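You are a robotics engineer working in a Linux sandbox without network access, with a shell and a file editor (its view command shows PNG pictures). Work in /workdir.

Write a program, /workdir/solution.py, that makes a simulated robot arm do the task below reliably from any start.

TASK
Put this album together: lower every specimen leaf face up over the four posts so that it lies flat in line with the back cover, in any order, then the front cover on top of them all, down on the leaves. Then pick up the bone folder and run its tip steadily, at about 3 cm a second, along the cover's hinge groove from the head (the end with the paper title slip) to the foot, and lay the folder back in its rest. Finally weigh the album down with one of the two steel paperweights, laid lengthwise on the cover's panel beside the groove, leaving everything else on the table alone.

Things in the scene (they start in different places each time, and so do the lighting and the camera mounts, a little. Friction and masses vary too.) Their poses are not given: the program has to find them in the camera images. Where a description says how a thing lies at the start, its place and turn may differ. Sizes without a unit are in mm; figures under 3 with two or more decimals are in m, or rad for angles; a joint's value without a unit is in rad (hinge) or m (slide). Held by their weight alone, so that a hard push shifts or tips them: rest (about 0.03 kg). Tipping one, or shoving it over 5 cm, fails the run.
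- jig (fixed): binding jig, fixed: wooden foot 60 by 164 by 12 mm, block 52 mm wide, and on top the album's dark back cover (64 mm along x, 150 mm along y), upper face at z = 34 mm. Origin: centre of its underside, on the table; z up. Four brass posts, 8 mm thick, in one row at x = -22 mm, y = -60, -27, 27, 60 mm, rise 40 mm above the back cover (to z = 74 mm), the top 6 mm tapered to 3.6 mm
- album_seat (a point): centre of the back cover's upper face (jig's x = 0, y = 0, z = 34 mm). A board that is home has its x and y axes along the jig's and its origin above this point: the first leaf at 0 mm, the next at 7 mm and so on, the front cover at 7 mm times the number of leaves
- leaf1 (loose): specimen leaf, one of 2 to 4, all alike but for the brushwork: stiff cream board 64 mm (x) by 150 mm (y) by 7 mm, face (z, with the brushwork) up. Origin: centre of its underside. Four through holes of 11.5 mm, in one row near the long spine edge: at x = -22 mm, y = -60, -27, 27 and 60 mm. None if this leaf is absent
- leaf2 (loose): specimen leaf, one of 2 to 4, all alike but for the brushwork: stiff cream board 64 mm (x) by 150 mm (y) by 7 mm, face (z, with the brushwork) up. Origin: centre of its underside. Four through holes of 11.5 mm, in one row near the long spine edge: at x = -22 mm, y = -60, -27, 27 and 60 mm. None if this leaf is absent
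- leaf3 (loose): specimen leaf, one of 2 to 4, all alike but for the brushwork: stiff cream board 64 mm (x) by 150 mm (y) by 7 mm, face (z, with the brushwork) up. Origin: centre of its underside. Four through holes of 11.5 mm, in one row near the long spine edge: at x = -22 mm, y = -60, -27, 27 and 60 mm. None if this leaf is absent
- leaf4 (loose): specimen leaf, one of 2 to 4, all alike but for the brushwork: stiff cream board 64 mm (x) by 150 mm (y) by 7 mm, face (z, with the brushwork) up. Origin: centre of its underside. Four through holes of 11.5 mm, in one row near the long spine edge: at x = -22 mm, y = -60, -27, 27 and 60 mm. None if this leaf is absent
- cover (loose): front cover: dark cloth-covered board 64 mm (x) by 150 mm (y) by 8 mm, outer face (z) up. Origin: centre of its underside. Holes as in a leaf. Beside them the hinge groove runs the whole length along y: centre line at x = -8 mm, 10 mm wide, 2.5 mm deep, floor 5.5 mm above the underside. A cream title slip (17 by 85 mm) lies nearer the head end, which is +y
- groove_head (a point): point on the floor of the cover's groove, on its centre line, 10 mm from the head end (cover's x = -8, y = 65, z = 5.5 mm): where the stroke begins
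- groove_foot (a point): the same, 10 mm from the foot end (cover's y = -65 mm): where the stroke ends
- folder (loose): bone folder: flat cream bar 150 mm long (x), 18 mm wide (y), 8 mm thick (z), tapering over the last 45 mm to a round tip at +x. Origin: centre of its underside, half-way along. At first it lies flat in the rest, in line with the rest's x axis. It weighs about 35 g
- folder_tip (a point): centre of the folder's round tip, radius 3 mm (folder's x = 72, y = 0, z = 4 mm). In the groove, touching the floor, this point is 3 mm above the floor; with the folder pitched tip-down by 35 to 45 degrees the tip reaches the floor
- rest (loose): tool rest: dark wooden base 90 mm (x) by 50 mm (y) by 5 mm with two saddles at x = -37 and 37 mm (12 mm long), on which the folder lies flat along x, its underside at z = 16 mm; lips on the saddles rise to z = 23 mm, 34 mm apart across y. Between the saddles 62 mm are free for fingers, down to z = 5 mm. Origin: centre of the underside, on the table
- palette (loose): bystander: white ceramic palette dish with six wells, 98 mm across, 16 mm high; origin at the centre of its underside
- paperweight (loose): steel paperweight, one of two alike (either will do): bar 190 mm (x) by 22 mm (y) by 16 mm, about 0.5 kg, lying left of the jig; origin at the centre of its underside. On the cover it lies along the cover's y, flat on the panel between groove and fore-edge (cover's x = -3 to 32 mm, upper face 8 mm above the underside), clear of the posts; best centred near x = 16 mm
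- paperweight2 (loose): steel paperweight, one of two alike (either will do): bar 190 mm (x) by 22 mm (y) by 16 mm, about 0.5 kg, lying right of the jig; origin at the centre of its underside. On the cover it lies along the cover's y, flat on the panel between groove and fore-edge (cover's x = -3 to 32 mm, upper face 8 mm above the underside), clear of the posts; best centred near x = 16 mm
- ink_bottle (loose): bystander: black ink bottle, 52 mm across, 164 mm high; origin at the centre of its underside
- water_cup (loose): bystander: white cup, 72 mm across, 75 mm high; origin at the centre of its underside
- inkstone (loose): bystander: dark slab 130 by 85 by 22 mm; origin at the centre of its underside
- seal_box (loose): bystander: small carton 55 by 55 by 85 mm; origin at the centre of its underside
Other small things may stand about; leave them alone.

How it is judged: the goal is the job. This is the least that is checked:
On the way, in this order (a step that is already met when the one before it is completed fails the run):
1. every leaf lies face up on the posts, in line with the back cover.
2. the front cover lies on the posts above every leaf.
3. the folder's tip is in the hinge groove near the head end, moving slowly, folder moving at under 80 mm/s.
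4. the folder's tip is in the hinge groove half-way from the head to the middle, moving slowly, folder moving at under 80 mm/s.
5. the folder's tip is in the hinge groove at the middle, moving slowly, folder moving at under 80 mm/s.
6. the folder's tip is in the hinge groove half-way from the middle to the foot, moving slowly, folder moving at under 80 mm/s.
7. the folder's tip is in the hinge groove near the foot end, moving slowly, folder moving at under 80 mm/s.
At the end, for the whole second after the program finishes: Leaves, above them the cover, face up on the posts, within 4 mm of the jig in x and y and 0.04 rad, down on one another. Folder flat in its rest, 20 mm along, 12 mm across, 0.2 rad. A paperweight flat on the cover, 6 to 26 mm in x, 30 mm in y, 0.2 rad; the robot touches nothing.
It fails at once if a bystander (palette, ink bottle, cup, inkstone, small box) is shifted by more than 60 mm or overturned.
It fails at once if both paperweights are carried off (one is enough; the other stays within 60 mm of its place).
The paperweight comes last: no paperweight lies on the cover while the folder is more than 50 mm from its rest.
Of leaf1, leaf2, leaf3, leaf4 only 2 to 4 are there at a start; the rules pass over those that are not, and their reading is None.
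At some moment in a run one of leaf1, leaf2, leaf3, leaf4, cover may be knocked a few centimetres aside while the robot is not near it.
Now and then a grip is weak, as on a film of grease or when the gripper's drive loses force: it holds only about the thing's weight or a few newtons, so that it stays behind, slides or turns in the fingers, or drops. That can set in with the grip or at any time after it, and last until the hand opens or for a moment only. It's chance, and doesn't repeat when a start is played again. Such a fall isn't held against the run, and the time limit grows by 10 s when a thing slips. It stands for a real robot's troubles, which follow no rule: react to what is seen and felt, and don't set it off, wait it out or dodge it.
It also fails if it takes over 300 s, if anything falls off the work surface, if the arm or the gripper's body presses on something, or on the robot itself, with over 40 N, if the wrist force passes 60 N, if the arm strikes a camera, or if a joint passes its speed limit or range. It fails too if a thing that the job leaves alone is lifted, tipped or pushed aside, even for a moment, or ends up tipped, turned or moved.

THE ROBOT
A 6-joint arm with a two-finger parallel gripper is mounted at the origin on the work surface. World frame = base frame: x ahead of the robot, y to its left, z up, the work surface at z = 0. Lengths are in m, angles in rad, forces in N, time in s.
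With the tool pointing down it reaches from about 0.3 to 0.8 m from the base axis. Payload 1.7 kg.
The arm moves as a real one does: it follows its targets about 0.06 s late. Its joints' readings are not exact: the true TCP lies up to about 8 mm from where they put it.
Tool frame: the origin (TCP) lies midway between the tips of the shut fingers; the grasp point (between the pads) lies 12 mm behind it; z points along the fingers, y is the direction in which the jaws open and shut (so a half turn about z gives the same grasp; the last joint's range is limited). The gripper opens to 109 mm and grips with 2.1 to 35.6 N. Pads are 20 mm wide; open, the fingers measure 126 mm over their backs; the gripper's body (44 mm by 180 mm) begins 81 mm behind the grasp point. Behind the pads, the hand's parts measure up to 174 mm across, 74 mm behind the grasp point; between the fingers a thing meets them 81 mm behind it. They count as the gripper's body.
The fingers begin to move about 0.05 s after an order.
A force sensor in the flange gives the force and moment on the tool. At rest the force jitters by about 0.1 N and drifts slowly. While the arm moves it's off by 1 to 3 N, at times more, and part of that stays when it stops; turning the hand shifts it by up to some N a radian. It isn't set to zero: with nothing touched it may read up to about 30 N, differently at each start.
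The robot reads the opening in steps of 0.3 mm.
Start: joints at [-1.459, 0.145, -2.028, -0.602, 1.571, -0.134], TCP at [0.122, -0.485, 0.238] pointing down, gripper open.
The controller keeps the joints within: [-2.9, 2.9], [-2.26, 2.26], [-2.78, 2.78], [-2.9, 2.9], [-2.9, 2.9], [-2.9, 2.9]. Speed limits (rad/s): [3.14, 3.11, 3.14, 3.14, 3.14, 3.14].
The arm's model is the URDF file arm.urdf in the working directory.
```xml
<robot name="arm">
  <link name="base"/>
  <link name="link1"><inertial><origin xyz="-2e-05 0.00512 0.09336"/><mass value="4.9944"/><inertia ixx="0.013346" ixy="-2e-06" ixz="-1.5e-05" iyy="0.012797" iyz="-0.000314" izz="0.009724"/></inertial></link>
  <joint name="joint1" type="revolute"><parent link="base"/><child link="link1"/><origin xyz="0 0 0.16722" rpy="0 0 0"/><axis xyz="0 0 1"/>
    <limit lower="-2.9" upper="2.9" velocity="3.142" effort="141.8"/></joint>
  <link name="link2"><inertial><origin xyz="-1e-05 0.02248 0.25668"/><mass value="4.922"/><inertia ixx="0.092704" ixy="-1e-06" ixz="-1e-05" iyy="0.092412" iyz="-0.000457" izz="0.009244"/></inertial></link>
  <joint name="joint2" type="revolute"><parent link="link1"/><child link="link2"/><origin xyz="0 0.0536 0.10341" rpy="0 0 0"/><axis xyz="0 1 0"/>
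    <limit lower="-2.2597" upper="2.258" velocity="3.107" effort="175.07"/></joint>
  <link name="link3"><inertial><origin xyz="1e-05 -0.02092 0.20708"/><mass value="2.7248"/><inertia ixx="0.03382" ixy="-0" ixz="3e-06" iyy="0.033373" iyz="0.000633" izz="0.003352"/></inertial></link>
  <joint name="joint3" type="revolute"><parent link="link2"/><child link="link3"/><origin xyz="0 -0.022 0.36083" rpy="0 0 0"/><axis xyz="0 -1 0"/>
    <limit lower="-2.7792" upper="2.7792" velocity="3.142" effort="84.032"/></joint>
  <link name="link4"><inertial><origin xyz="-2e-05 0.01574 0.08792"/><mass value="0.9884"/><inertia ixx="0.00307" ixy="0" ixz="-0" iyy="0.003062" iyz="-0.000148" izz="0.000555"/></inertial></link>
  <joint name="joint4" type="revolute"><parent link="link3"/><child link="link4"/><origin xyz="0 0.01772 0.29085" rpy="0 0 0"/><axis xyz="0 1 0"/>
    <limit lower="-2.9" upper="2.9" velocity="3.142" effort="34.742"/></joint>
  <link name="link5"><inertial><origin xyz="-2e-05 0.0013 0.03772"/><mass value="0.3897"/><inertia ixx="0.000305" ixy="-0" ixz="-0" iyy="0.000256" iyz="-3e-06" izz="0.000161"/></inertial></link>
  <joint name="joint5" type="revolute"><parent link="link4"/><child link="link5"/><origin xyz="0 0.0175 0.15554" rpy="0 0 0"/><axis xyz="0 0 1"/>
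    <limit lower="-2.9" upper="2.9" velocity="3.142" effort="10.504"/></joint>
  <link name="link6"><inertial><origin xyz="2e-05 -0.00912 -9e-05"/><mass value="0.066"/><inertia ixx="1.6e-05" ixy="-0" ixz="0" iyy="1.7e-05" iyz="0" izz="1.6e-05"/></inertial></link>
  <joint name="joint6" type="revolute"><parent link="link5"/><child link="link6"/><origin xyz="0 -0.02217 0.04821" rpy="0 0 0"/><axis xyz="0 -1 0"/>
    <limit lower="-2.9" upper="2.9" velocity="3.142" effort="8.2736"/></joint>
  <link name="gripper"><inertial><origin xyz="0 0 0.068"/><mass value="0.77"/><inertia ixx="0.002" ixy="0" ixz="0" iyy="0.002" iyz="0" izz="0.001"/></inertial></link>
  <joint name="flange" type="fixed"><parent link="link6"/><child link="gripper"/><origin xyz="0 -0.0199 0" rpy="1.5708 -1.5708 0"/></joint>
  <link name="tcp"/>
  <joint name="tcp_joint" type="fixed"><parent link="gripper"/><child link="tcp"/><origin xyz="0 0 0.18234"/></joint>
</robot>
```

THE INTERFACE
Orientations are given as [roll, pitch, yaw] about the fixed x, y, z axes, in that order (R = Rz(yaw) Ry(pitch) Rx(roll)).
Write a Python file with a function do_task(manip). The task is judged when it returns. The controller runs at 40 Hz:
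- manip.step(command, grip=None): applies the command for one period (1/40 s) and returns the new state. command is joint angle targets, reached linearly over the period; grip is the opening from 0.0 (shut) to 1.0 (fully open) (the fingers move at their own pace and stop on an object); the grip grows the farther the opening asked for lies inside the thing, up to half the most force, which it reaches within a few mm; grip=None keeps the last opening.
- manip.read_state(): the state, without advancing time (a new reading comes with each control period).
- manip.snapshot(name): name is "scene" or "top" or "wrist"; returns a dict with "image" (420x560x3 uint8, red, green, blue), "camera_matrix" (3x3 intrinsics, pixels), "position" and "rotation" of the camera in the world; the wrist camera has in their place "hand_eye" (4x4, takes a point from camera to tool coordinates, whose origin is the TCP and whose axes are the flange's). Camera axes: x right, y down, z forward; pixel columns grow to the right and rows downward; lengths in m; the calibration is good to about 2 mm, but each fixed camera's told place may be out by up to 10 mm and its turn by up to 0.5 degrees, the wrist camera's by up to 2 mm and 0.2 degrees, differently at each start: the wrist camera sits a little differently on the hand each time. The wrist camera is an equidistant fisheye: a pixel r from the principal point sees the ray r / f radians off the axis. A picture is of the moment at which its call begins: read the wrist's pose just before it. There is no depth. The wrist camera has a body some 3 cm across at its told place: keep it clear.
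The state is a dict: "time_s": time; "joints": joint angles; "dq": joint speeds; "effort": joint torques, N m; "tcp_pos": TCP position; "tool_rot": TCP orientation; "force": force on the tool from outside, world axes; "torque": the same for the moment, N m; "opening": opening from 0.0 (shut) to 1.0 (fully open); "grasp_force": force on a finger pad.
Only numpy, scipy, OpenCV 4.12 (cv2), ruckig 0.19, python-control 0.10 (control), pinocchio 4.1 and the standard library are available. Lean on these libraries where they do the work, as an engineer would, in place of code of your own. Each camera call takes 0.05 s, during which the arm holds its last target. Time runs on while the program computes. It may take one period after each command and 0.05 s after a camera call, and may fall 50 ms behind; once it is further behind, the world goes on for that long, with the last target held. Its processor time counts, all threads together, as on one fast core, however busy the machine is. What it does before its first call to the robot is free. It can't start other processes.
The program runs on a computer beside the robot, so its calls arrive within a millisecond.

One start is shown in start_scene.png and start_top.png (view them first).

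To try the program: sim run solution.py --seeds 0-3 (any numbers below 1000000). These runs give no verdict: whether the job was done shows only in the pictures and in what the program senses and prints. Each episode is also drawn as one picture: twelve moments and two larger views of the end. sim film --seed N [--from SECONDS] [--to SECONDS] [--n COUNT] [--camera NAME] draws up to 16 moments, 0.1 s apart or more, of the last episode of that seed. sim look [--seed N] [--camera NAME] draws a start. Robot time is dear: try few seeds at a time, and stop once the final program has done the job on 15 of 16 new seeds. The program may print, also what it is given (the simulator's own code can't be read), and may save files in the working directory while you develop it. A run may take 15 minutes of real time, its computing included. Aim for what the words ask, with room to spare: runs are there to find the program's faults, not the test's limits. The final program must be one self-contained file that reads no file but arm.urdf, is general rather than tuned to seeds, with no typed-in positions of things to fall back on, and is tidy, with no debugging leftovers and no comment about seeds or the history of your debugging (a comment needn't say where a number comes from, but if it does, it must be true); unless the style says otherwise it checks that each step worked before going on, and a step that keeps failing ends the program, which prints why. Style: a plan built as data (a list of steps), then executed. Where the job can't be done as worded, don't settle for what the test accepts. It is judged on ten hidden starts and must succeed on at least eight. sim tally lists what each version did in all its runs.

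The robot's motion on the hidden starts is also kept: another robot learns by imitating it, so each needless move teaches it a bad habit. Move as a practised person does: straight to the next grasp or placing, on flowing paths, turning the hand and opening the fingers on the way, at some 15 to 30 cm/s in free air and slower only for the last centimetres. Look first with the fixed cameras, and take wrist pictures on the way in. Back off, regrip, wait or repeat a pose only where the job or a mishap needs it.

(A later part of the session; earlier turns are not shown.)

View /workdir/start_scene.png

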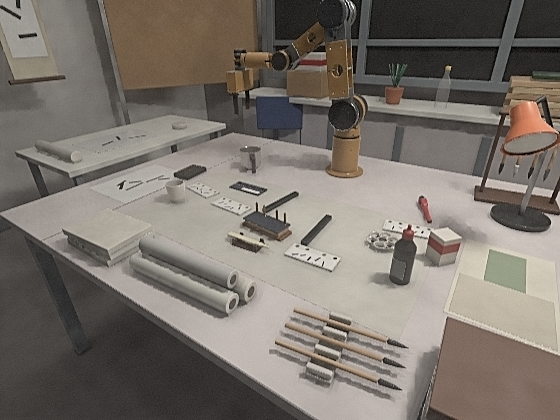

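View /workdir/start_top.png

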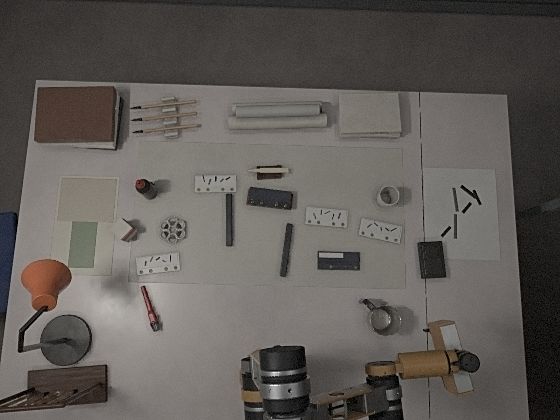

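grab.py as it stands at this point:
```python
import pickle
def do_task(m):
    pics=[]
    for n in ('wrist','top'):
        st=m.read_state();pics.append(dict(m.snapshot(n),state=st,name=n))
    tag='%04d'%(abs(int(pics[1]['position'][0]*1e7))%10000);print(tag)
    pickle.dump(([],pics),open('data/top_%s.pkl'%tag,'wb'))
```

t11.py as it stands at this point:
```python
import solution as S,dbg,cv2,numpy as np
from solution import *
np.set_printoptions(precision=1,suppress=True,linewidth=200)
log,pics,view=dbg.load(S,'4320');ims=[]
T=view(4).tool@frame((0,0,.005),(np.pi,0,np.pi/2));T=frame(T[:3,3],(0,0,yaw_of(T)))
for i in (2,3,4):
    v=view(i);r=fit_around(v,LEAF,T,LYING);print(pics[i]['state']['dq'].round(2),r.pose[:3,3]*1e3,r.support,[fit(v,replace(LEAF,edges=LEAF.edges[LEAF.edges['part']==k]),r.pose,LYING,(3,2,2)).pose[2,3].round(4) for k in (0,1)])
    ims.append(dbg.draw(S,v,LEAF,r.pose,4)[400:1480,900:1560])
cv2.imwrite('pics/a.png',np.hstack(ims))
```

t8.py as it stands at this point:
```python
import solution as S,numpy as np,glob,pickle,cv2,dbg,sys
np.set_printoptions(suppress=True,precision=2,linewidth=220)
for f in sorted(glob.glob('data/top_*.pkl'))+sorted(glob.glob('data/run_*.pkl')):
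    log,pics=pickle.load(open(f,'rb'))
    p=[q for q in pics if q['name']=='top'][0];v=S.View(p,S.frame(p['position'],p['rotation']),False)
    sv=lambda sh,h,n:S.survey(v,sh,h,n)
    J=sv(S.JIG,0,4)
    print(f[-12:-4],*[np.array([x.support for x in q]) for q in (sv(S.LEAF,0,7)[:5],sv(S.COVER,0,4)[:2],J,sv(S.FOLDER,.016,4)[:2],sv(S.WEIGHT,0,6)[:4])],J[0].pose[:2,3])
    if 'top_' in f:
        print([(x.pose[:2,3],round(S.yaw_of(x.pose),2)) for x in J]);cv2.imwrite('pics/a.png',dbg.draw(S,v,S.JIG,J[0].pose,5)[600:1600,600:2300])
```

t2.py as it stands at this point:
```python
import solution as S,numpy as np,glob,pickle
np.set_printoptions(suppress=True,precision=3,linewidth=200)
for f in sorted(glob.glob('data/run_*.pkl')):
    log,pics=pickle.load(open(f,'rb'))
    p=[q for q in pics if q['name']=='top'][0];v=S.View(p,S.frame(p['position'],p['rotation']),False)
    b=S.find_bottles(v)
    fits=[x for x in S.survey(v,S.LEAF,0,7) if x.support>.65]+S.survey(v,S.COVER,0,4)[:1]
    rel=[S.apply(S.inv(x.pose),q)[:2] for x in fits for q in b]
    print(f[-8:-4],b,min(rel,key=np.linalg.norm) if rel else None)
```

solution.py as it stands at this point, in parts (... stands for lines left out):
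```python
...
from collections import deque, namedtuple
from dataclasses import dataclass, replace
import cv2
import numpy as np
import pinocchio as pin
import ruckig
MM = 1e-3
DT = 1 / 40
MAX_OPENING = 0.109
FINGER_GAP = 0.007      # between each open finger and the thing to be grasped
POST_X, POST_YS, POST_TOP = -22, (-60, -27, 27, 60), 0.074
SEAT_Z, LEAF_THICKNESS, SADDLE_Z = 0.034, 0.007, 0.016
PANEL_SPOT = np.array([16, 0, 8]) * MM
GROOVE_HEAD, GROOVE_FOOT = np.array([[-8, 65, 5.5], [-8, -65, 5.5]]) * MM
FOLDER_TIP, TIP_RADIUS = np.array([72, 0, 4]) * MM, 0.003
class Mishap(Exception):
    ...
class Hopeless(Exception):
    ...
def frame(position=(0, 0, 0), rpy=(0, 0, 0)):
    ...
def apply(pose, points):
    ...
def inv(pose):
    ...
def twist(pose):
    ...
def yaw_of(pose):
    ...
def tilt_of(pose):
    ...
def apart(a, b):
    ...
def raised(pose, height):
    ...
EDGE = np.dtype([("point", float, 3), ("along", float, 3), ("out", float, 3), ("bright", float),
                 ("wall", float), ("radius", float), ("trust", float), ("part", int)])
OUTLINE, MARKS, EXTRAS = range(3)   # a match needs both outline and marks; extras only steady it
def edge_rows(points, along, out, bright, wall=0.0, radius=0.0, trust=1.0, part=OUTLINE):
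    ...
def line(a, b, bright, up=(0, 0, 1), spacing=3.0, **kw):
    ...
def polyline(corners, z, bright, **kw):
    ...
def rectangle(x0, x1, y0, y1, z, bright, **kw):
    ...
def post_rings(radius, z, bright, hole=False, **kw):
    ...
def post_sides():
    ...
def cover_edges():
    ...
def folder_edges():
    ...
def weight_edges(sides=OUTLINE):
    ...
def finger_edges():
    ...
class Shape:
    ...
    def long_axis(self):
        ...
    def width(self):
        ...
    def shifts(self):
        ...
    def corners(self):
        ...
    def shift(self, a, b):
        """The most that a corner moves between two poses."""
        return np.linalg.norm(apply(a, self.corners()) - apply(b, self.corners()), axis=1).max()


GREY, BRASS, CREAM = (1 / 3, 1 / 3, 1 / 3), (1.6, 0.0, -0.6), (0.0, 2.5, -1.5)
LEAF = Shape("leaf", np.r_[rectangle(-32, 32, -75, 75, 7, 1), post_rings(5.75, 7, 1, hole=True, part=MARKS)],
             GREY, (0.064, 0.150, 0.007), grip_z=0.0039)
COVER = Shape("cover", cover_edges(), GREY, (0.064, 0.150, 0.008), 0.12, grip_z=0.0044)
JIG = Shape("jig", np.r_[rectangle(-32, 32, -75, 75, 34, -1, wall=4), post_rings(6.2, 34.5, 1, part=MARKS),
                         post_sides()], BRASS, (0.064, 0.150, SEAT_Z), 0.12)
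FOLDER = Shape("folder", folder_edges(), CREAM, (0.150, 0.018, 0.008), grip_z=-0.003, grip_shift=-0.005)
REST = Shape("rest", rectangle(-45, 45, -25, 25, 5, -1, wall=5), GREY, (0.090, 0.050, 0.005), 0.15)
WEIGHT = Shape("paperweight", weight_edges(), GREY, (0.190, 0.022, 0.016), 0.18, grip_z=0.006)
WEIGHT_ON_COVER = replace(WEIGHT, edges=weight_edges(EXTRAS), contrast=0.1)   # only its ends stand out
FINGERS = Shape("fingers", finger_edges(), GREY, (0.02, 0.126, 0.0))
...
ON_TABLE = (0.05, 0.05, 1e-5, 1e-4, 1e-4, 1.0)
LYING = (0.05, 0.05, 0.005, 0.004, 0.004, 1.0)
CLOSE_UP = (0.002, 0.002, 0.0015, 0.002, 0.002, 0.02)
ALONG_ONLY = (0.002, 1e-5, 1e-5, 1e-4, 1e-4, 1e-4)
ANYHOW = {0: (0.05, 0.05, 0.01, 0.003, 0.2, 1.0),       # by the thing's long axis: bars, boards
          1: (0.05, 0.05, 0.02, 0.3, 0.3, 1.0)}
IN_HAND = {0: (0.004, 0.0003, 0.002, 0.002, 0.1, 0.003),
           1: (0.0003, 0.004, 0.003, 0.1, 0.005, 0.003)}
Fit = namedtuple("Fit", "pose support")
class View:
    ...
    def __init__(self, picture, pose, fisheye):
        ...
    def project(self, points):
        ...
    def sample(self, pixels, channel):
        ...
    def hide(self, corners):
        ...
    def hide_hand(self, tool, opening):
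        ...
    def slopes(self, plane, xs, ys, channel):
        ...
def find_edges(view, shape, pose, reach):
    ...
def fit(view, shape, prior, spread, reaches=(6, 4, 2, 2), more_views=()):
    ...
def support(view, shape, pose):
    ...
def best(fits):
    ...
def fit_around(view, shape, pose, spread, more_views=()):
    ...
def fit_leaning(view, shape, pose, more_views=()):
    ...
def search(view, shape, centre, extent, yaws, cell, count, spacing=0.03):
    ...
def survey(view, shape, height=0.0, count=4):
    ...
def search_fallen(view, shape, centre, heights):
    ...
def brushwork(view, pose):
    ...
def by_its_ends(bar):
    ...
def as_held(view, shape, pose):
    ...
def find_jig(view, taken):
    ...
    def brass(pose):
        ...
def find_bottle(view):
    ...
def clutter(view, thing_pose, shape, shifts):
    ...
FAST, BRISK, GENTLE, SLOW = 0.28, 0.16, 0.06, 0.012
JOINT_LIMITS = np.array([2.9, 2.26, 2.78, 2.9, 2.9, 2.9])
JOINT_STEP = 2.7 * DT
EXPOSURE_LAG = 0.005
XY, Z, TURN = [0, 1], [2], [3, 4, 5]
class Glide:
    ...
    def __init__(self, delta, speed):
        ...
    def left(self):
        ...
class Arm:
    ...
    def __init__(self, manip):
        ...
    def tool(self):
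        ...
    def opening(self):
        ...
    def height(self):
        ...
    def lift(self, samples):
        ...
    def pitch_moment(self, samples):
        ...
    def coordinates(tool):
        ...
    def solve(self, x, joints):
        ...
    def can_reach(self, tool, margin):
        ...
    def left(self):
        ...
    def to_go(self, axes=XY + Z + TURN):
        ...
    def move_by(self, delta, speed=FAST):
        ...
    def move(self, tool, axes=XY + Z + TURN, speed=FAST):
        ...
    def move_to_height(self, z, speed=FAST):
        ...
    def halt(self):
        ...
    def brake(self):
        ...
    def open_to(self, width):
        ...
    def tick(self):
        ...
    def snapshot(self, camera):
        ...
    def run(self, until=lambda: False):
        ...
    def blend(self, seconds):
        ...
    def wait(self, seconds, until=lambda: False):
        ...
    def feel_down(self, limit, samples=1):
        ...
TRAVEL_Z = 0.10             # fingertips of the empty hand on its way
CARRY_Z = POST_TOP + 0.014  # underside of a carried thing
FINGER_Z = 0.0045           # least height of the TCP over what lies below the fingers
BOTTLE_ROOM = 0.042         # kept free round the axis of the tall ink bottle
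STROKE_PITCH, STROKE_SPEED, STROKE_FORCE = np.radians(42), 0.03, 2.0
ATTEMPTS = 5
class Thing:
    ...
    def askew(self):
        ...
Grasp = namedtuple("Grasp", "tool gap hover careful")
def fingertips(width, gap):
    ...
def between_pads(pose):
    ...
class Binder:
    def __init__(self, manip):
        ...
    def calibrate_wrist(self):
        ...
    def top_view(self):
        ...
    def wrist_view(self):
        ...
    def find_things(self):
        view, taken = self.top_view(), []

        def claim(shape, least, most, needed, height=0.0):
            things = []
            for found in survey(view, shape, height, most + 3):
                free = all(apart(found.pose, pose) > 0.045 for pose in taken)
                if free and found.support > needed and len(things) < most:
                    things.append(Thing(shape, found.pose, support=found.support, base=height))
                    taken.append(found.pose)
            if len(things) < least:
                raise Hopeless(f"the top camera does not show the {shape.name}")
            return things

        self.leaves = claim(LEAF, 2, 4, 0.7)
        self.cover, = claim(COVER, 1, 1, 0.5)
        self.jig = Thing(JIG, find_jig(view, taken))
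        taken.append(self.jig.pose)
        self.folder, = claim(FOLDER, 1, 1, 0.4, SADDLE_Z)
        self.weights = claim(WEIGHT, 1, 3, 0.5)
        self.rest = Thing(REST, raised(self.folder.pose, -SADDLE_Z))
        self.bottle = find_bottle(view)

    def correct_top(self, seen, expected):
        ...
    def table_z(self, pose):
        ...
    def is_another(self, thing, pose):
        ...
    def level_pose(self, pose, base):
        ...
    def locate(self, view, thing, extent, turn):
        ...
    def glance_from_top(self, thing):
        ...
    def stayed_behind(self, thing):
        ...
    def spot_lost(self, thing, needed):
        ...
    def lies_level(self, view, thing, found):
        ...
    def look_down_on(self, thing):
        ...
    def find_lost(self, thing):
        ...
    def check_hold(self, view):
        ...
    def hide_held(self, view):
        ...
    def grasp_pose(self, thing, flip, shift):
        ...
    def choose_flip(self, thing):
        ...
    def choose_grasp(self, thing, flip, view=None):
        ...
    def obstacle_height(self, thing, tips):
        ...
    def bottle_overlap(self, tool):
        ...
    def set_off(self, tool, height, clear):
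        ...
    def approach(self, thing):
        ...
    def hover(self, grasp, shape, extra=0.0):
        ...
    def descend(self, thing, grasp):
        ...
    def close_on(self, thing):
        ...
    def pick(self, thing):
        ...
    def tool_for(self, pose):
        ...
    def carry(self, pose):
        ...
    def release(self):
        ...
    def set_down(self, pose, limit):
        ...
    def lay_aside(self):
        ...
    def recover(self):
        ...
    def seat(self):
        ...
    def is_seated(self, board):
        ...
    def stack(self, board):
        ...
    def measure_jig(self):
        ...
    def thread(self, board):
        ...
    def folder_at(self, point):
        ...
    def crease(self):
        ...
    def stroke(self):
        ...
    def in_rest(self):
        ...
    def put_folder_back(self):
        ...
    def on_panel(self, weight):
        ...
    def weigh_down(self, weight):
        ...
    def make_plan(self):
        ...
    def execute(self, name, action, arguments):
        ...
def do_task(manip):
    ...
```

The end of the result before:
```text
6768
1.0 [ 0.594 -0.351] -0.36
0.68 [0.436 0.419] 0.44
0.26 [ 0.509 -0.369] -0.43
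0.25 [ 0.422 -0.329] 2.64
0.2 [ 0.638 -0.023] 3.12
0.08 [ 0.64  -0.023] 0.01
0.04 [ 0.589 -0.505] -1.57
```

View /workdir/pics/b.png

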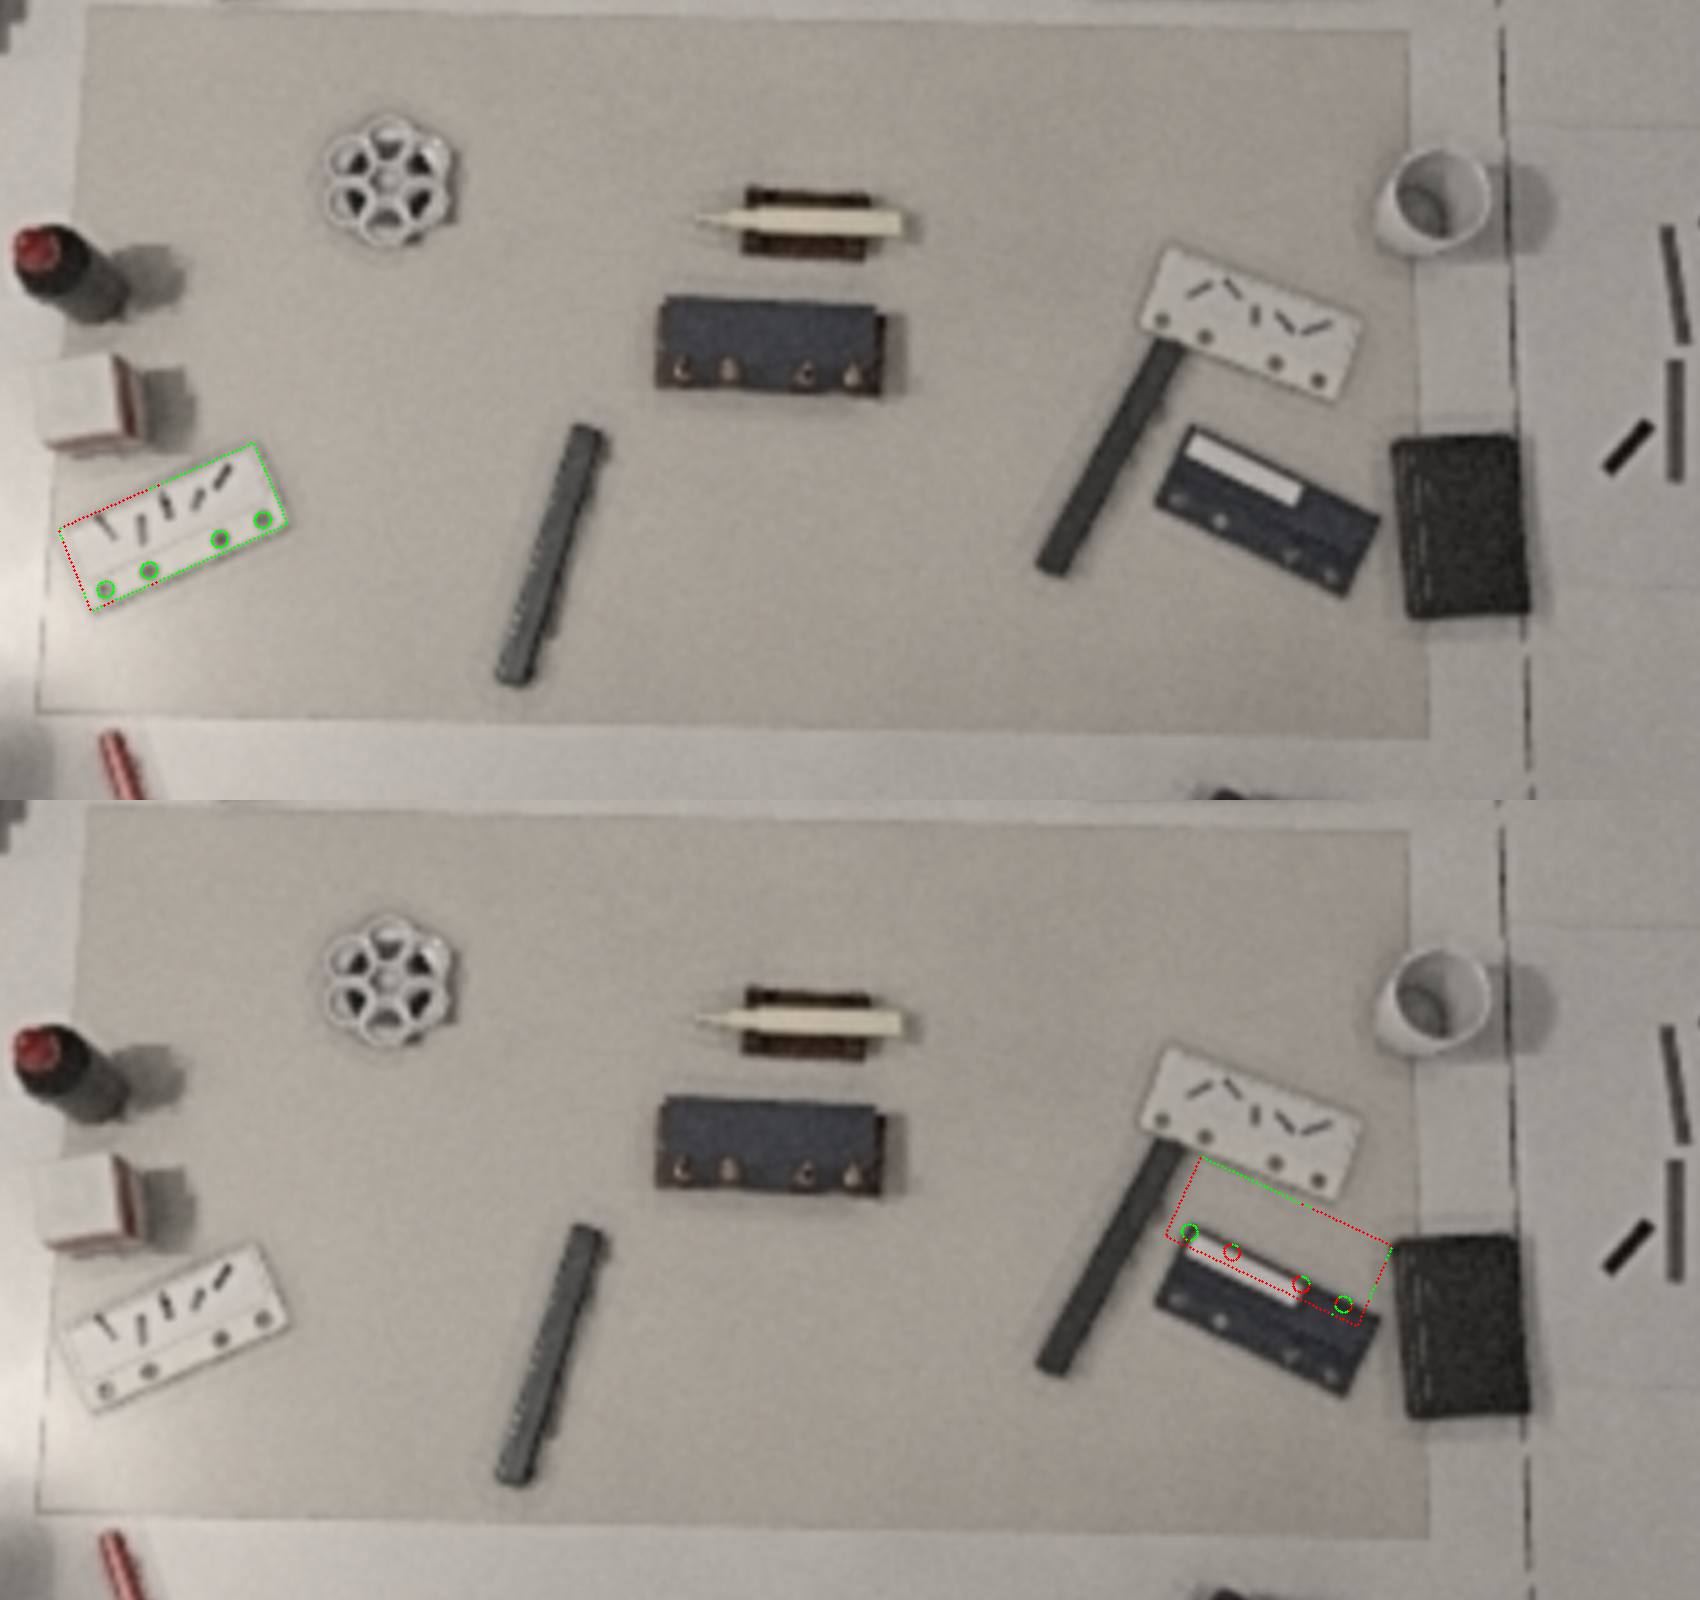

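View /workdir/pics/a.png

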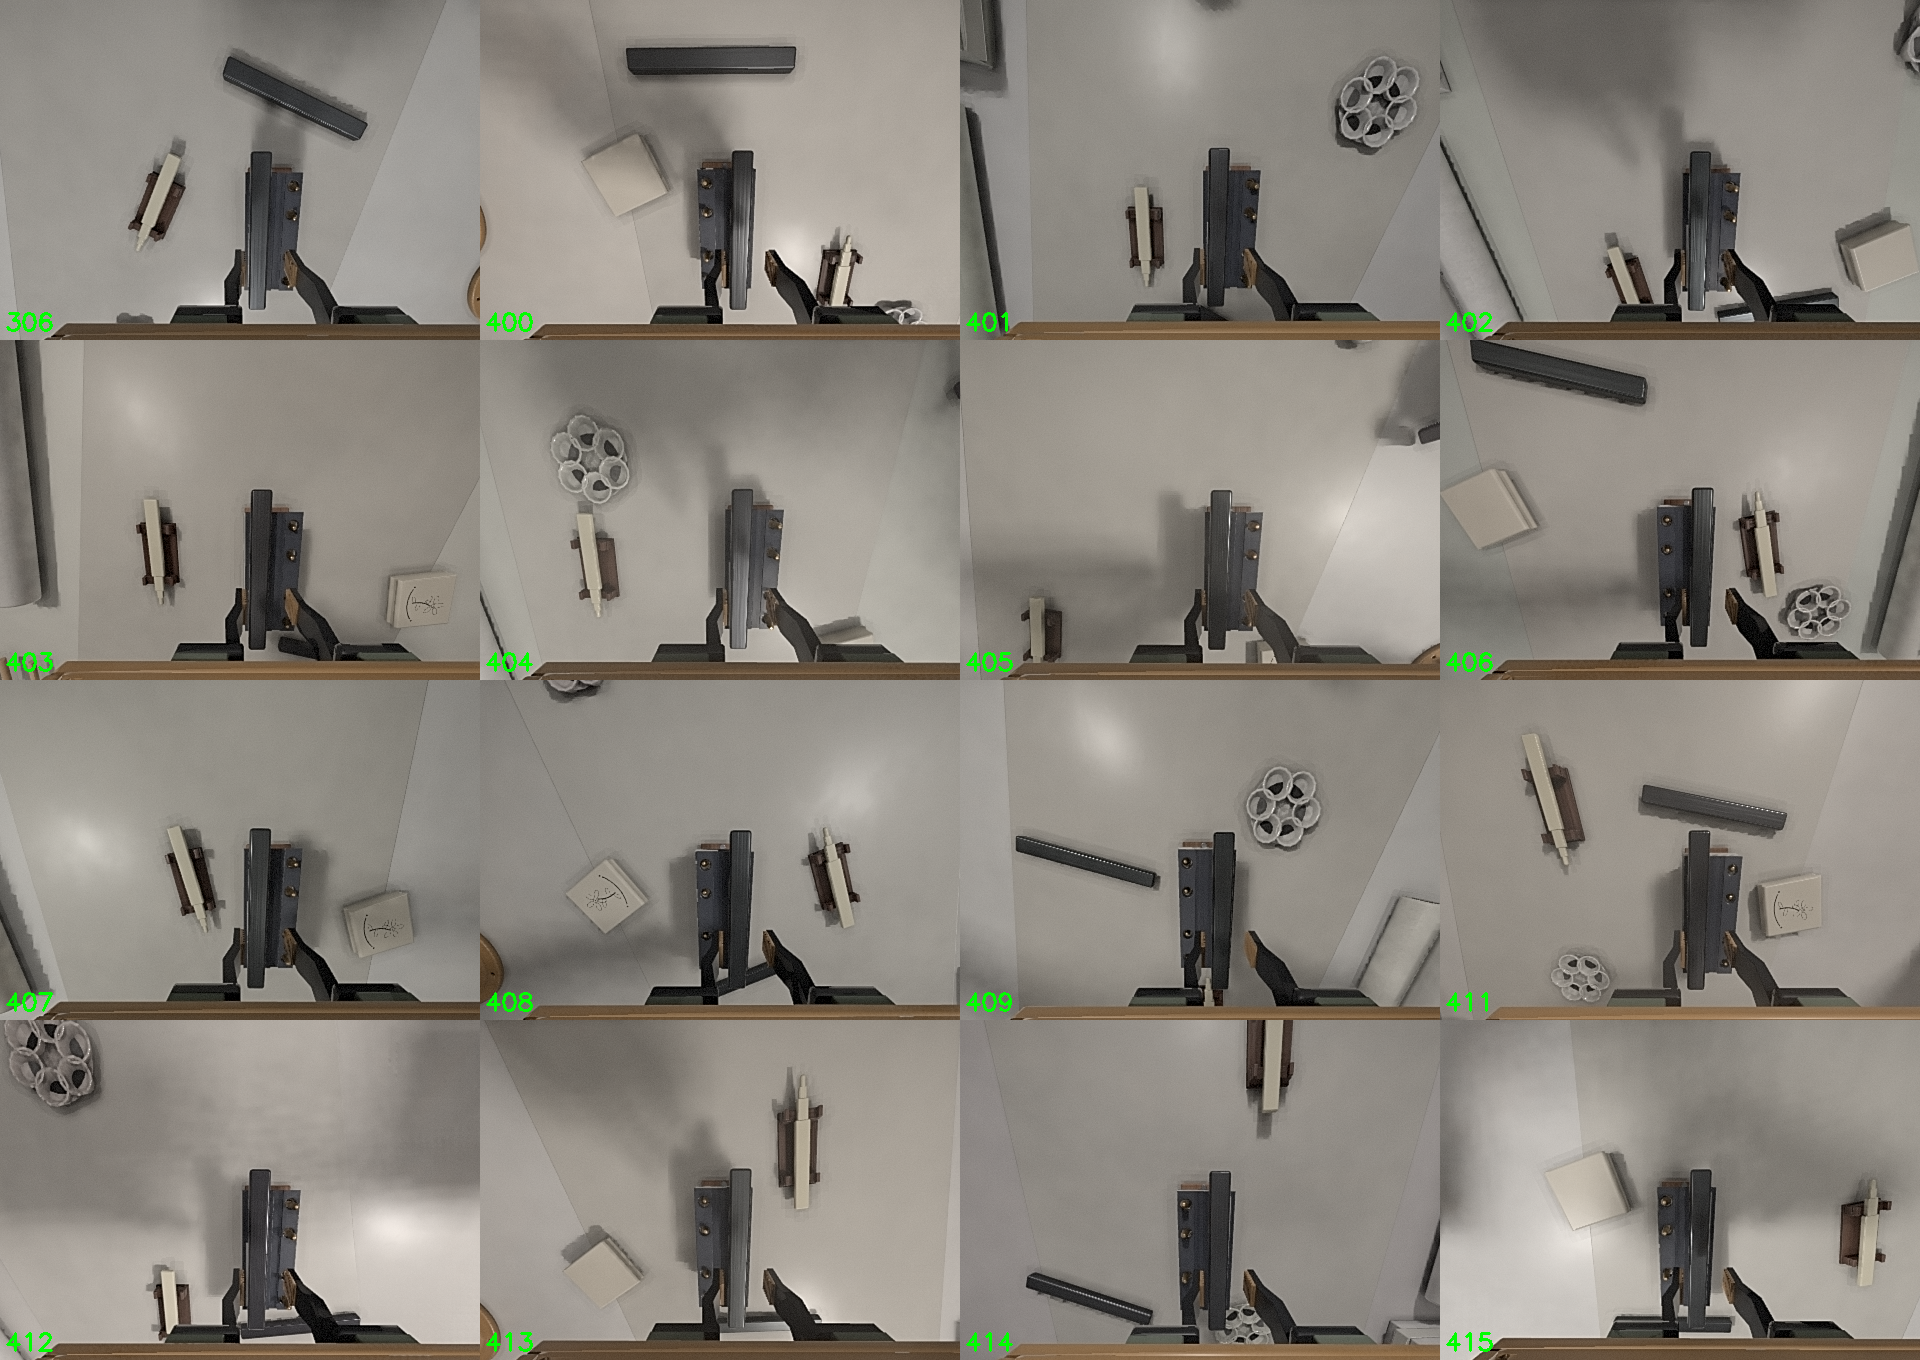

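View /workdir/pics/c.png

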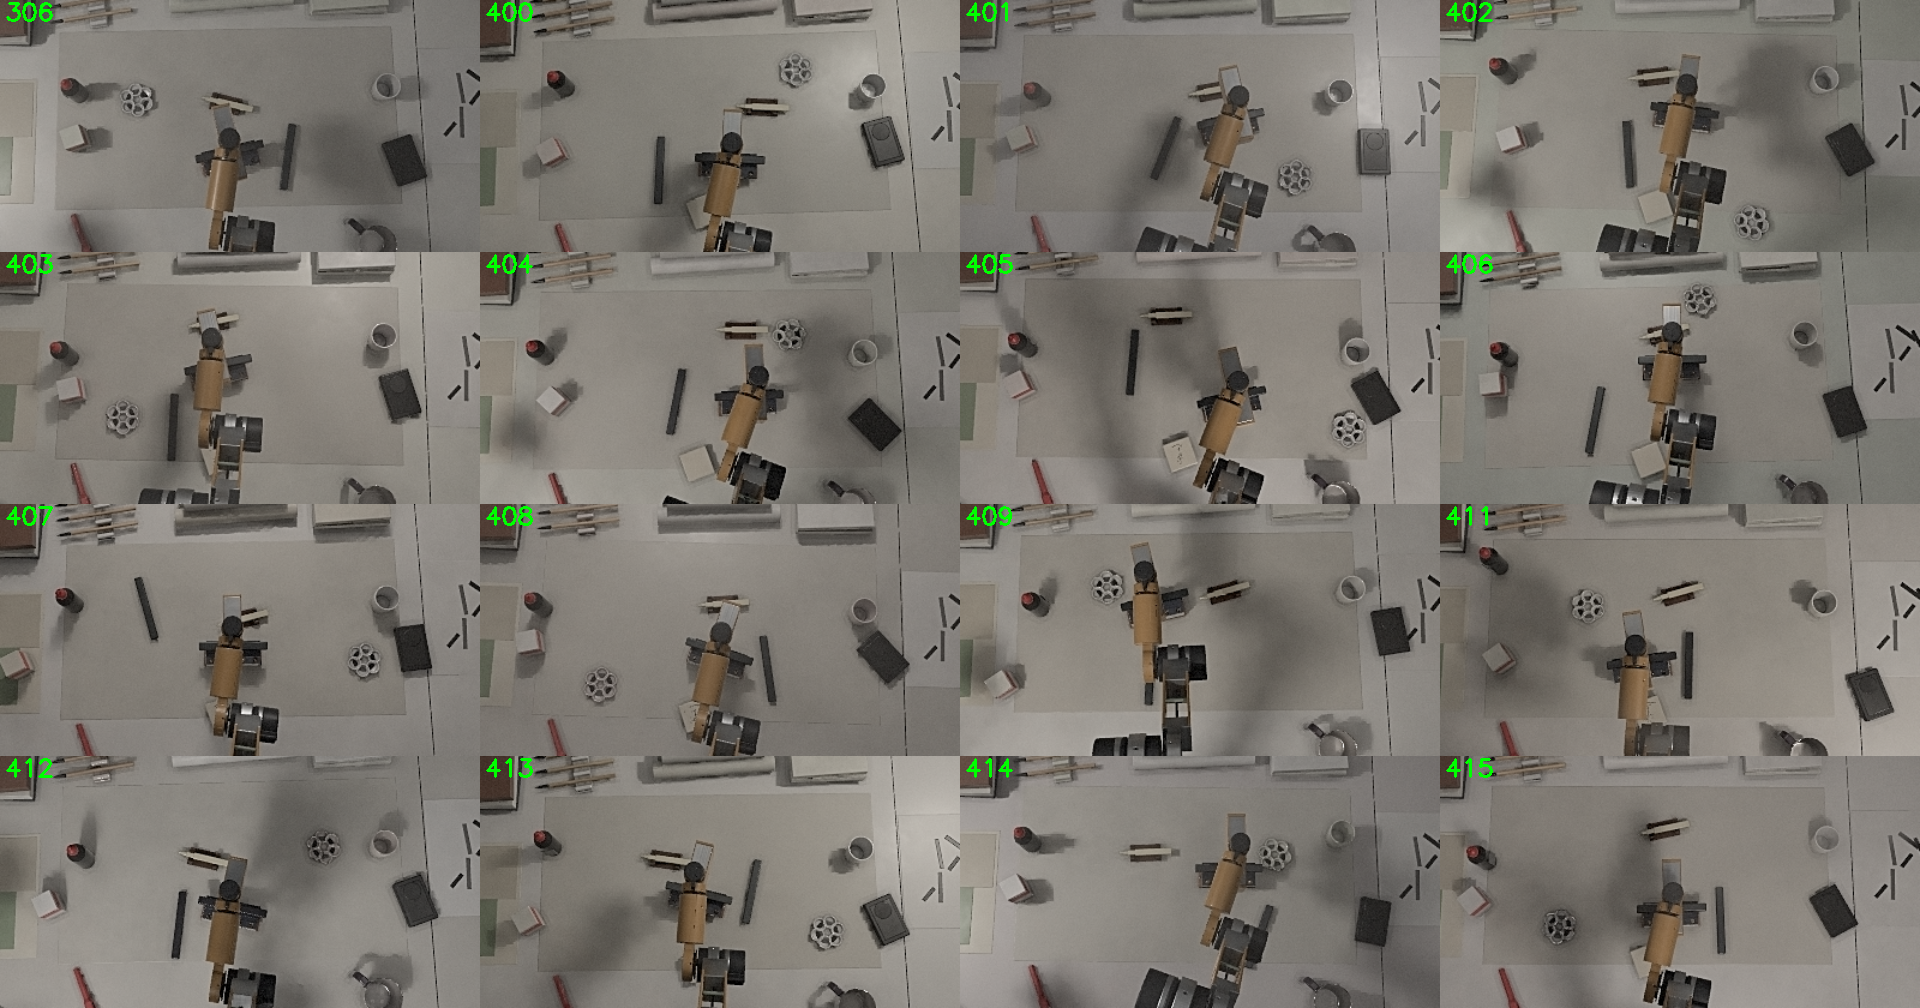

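```bash
cd /workdir && sim run grab.py --seeds 400-409,411-415 | tail -1; cat > t11.py <<'E'
import numpy as np,glob,pickle
from solution import *
np.set_printoptions(suppress=True,precision=2,linewidth=220)
part=lambda k:replace(LEAF,edges=LEAF.edges[LEAF.edges['part']==k])
T,F=[],[]
fs=glob.glob('data/top_*.pkl')+glob.glob('data/run_*.pkl')
for f in fs:
    p=[q for q in pickle.load(open(f,'rb'))[1] if q['name']=='top'][0];v=View(p,frame(p['position'],p['rotation']),False);taken=[]
    for x in survey(v,LEAF,0,7):
        if all(apart(x.pose,q)>.045 for q in taken):
            r=(support(v,part(0),x.pose),support(v,part(1),x.pose))
            if x.support>.65:taken.append(x.pose);T.append(r)
            else:F.append(r)
T,F=np.array(T),np.array(F);print(len(fs),len(T),len(F))
print('true, worst outline',T[T[:,0].argsort()[:6]].T,'worst holes',T[T[:,1].argsort()[:6]].T,sep='\n')
print('false, best holes',F[(-F[:,1]).argsort()[:8]].T,'best min',F[(-F.min(1)).argsort()[:6]].T,sep='\n')
E
python3 t11.py
```

```text
15 run
75 227 210
true, worst outline
[[0.68 0.8  0.8  0.81 0.81 0.83]
 [1.   1.   1.   1.   1.   1.  ]]
worst holes
[[0.85 0.9  0.96 0.99 0.99 0.98]
 [0.99 0.99 1.   1.   1.   1.  ]]
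false, best holes
[[0.28 0.61 0.37 0.61 0.46 0.37 0.44 0.49]
 [0.88 0.65 0.65 0.61 0.6  0.57 0.55 0.55]]
best min
[[0.61 0.61 0.53 0.56 0.51 0.49]
 [0.65 0.61 0.54 0.53 0.51 0.55]]
```

```bash
cd /workdir && cp solution.py previous.py && python3 - <<'E'
s=open('solution.py').read()
def r(a,b):
    global s
    assert s.count(a)==1,(a,s.count(a))
    s=s.replace(a,b)
r('''COVER = Shape(''','''LEAF_HOLES = replace(LEAF, edges=LEAF.edges[LEAF.edges["part"] == MARKS])   # plain even where glare hides the outline
COVER = Shape(''')
r('''                if free and found.support > needed and len(things) < most:
''','''                genuine = shape is not LEAF or support(view, LEAF_HOLES, found.pose) > 0.85
                if free and genuine and found.support > needed and len(things) < most:
''')
r("claim(LEAF, 2, 4, 0.7)","claim(LEAF, 2, 4, 0.45)")
open('solution.py','w').write(s)
E
diff previous.py solution.py; awk 'length>120' solution.py; python3 - <<'E'
import glob,pickle,numpy as np,solution as A,previous as B
same=0
for f in glob.glob('data/top_*.pkl')+glob.glob('data/run_*.pkl'):
    p=[q for q in pickle.load(open(f,'rb'))[1] if q['name']=='top'][0];R=[]
    for S in (A,B):
        v=S.View(p,S.frame(p['position'],p['rotation']),False);b=S.Binder.__new__(S.Binder);b.top_view=lambda:v
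        try:b.find_things();R.append(np.array([t.pose for t in (*b.leaves,b.cover,b.jig,b.folder,*b.weights)]))
        except S.Hopeless as e:R.append(np.zeros(1))
    if np.array_equal(*R):same+=1
    else:print('differs',f,R[0].shape,R[1].shape)
print('same',same)
E
sim run solution.py --seeds 410; sim tally | tail -3; grep -n "print(\|seed\|open(" solution.py
```

```text
199a200
> LEAF_HOLES = replace(LEAF, edges=LEAF.edges[LEAF.edges["part"] == MARKS])   # plain even where glare hides the outline
731c732,733
<                 if free and found.support > needed and len(things) < most:
---
>                 genuine = shape is not LEAF or support(view, LEAF_HOLES, found.pose) > 0.85
>                 if free and genuine and found.support > needed and len(things) < most:
738c740
<         self.leaves = claim(LEAF, 2, 4, 0.7)
---
>         self.leaves = claim(LEAF, 2, 4, 0.45)
differs data/top_6768.pkl (7, 4, 4) (1,)
same 74
seed 410: ran (42.52 s, 0.72 s of it while the program computed)
  peaks (forces smoothed over 0.04 s; joint_speed as a share of its limit): {'wrist_N': 6.98, 'joint_speed': 0.54}
  printed:
      0.1 s  stack leaf 1
      8.4 s  stack leaf 2
     15.9 s  stack the cover
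     22.7 s  crease the hinge
     32.4 s  put the folder back
     34.7 s  weigh the album down
    The album is bound.
seed 410 drawn, picture: /workdir/pics/film_134_410.png
1 run
version 13, grab.py: 41 runs, on seeds 209,300-323,400-415; peak wrist force 0 N, highest fall 0 mm, largest shift of a thing to be left alone 0 mm
version 14, solution.py: 17 runs, on seeds 306,400-415; peak wrist force 15 N, highest fall 1 mm, largest shift of a thing to be left alone 0 mm
version 15, solution.py as it stands: 1 runs, on seeds 410; peak wrist force 7 N, highest fall 0 mm, largest shift of a thing to be left alone 0 mm
1311:            print(f"{self.arm.state['time_s']:5.1f} s  {name}")
1318:                print(f"         {mishap}")
1327:        print("The album is bound.")
1329:        print(f"Stopped: {reason}.")
```

View /workdir/pics/film_134_410.png

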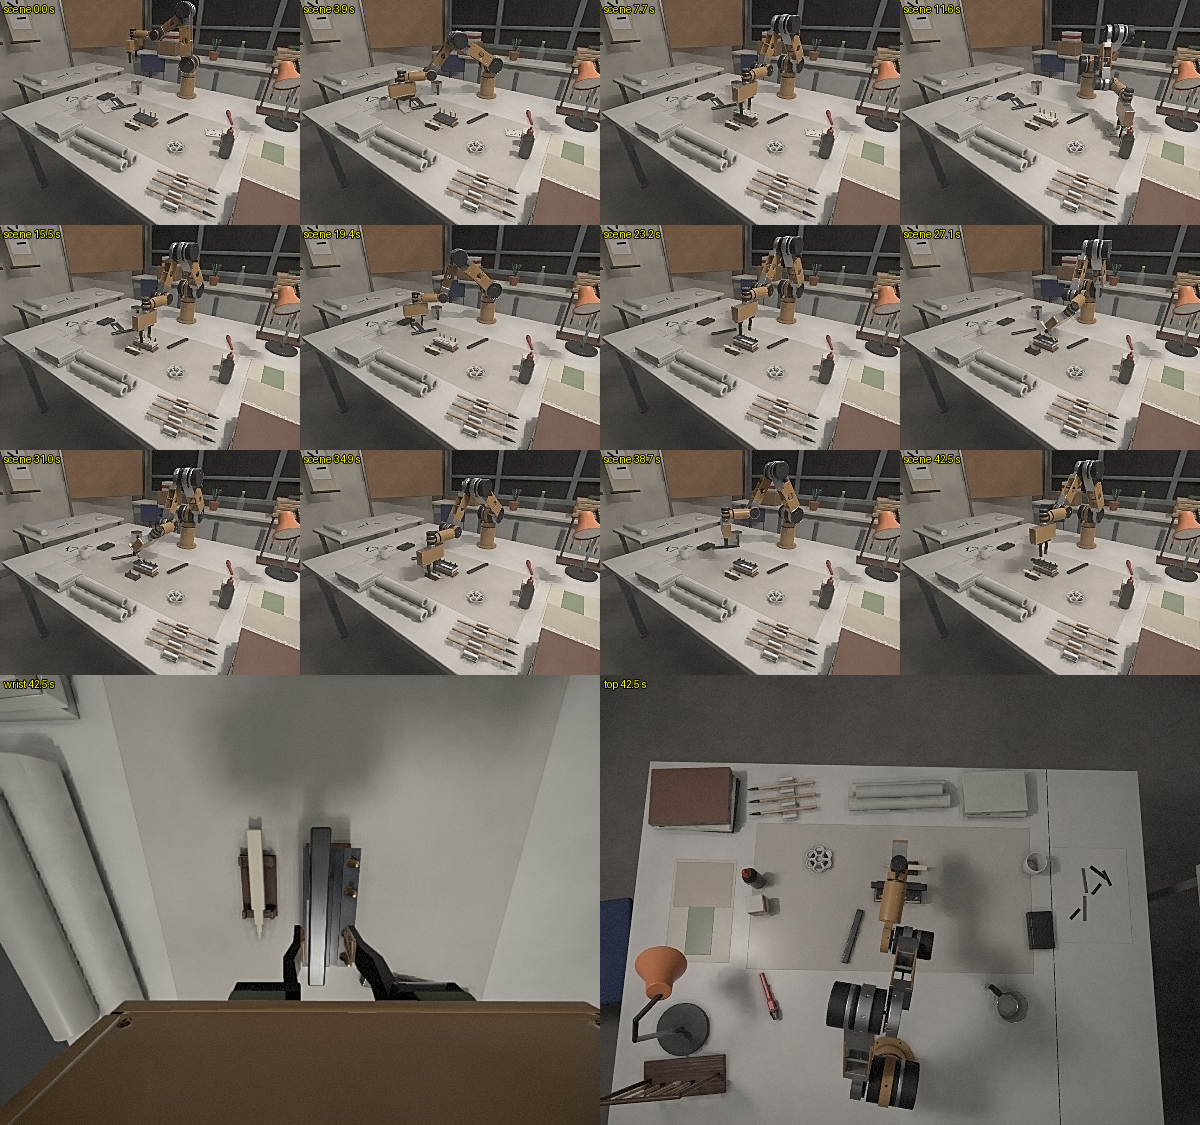

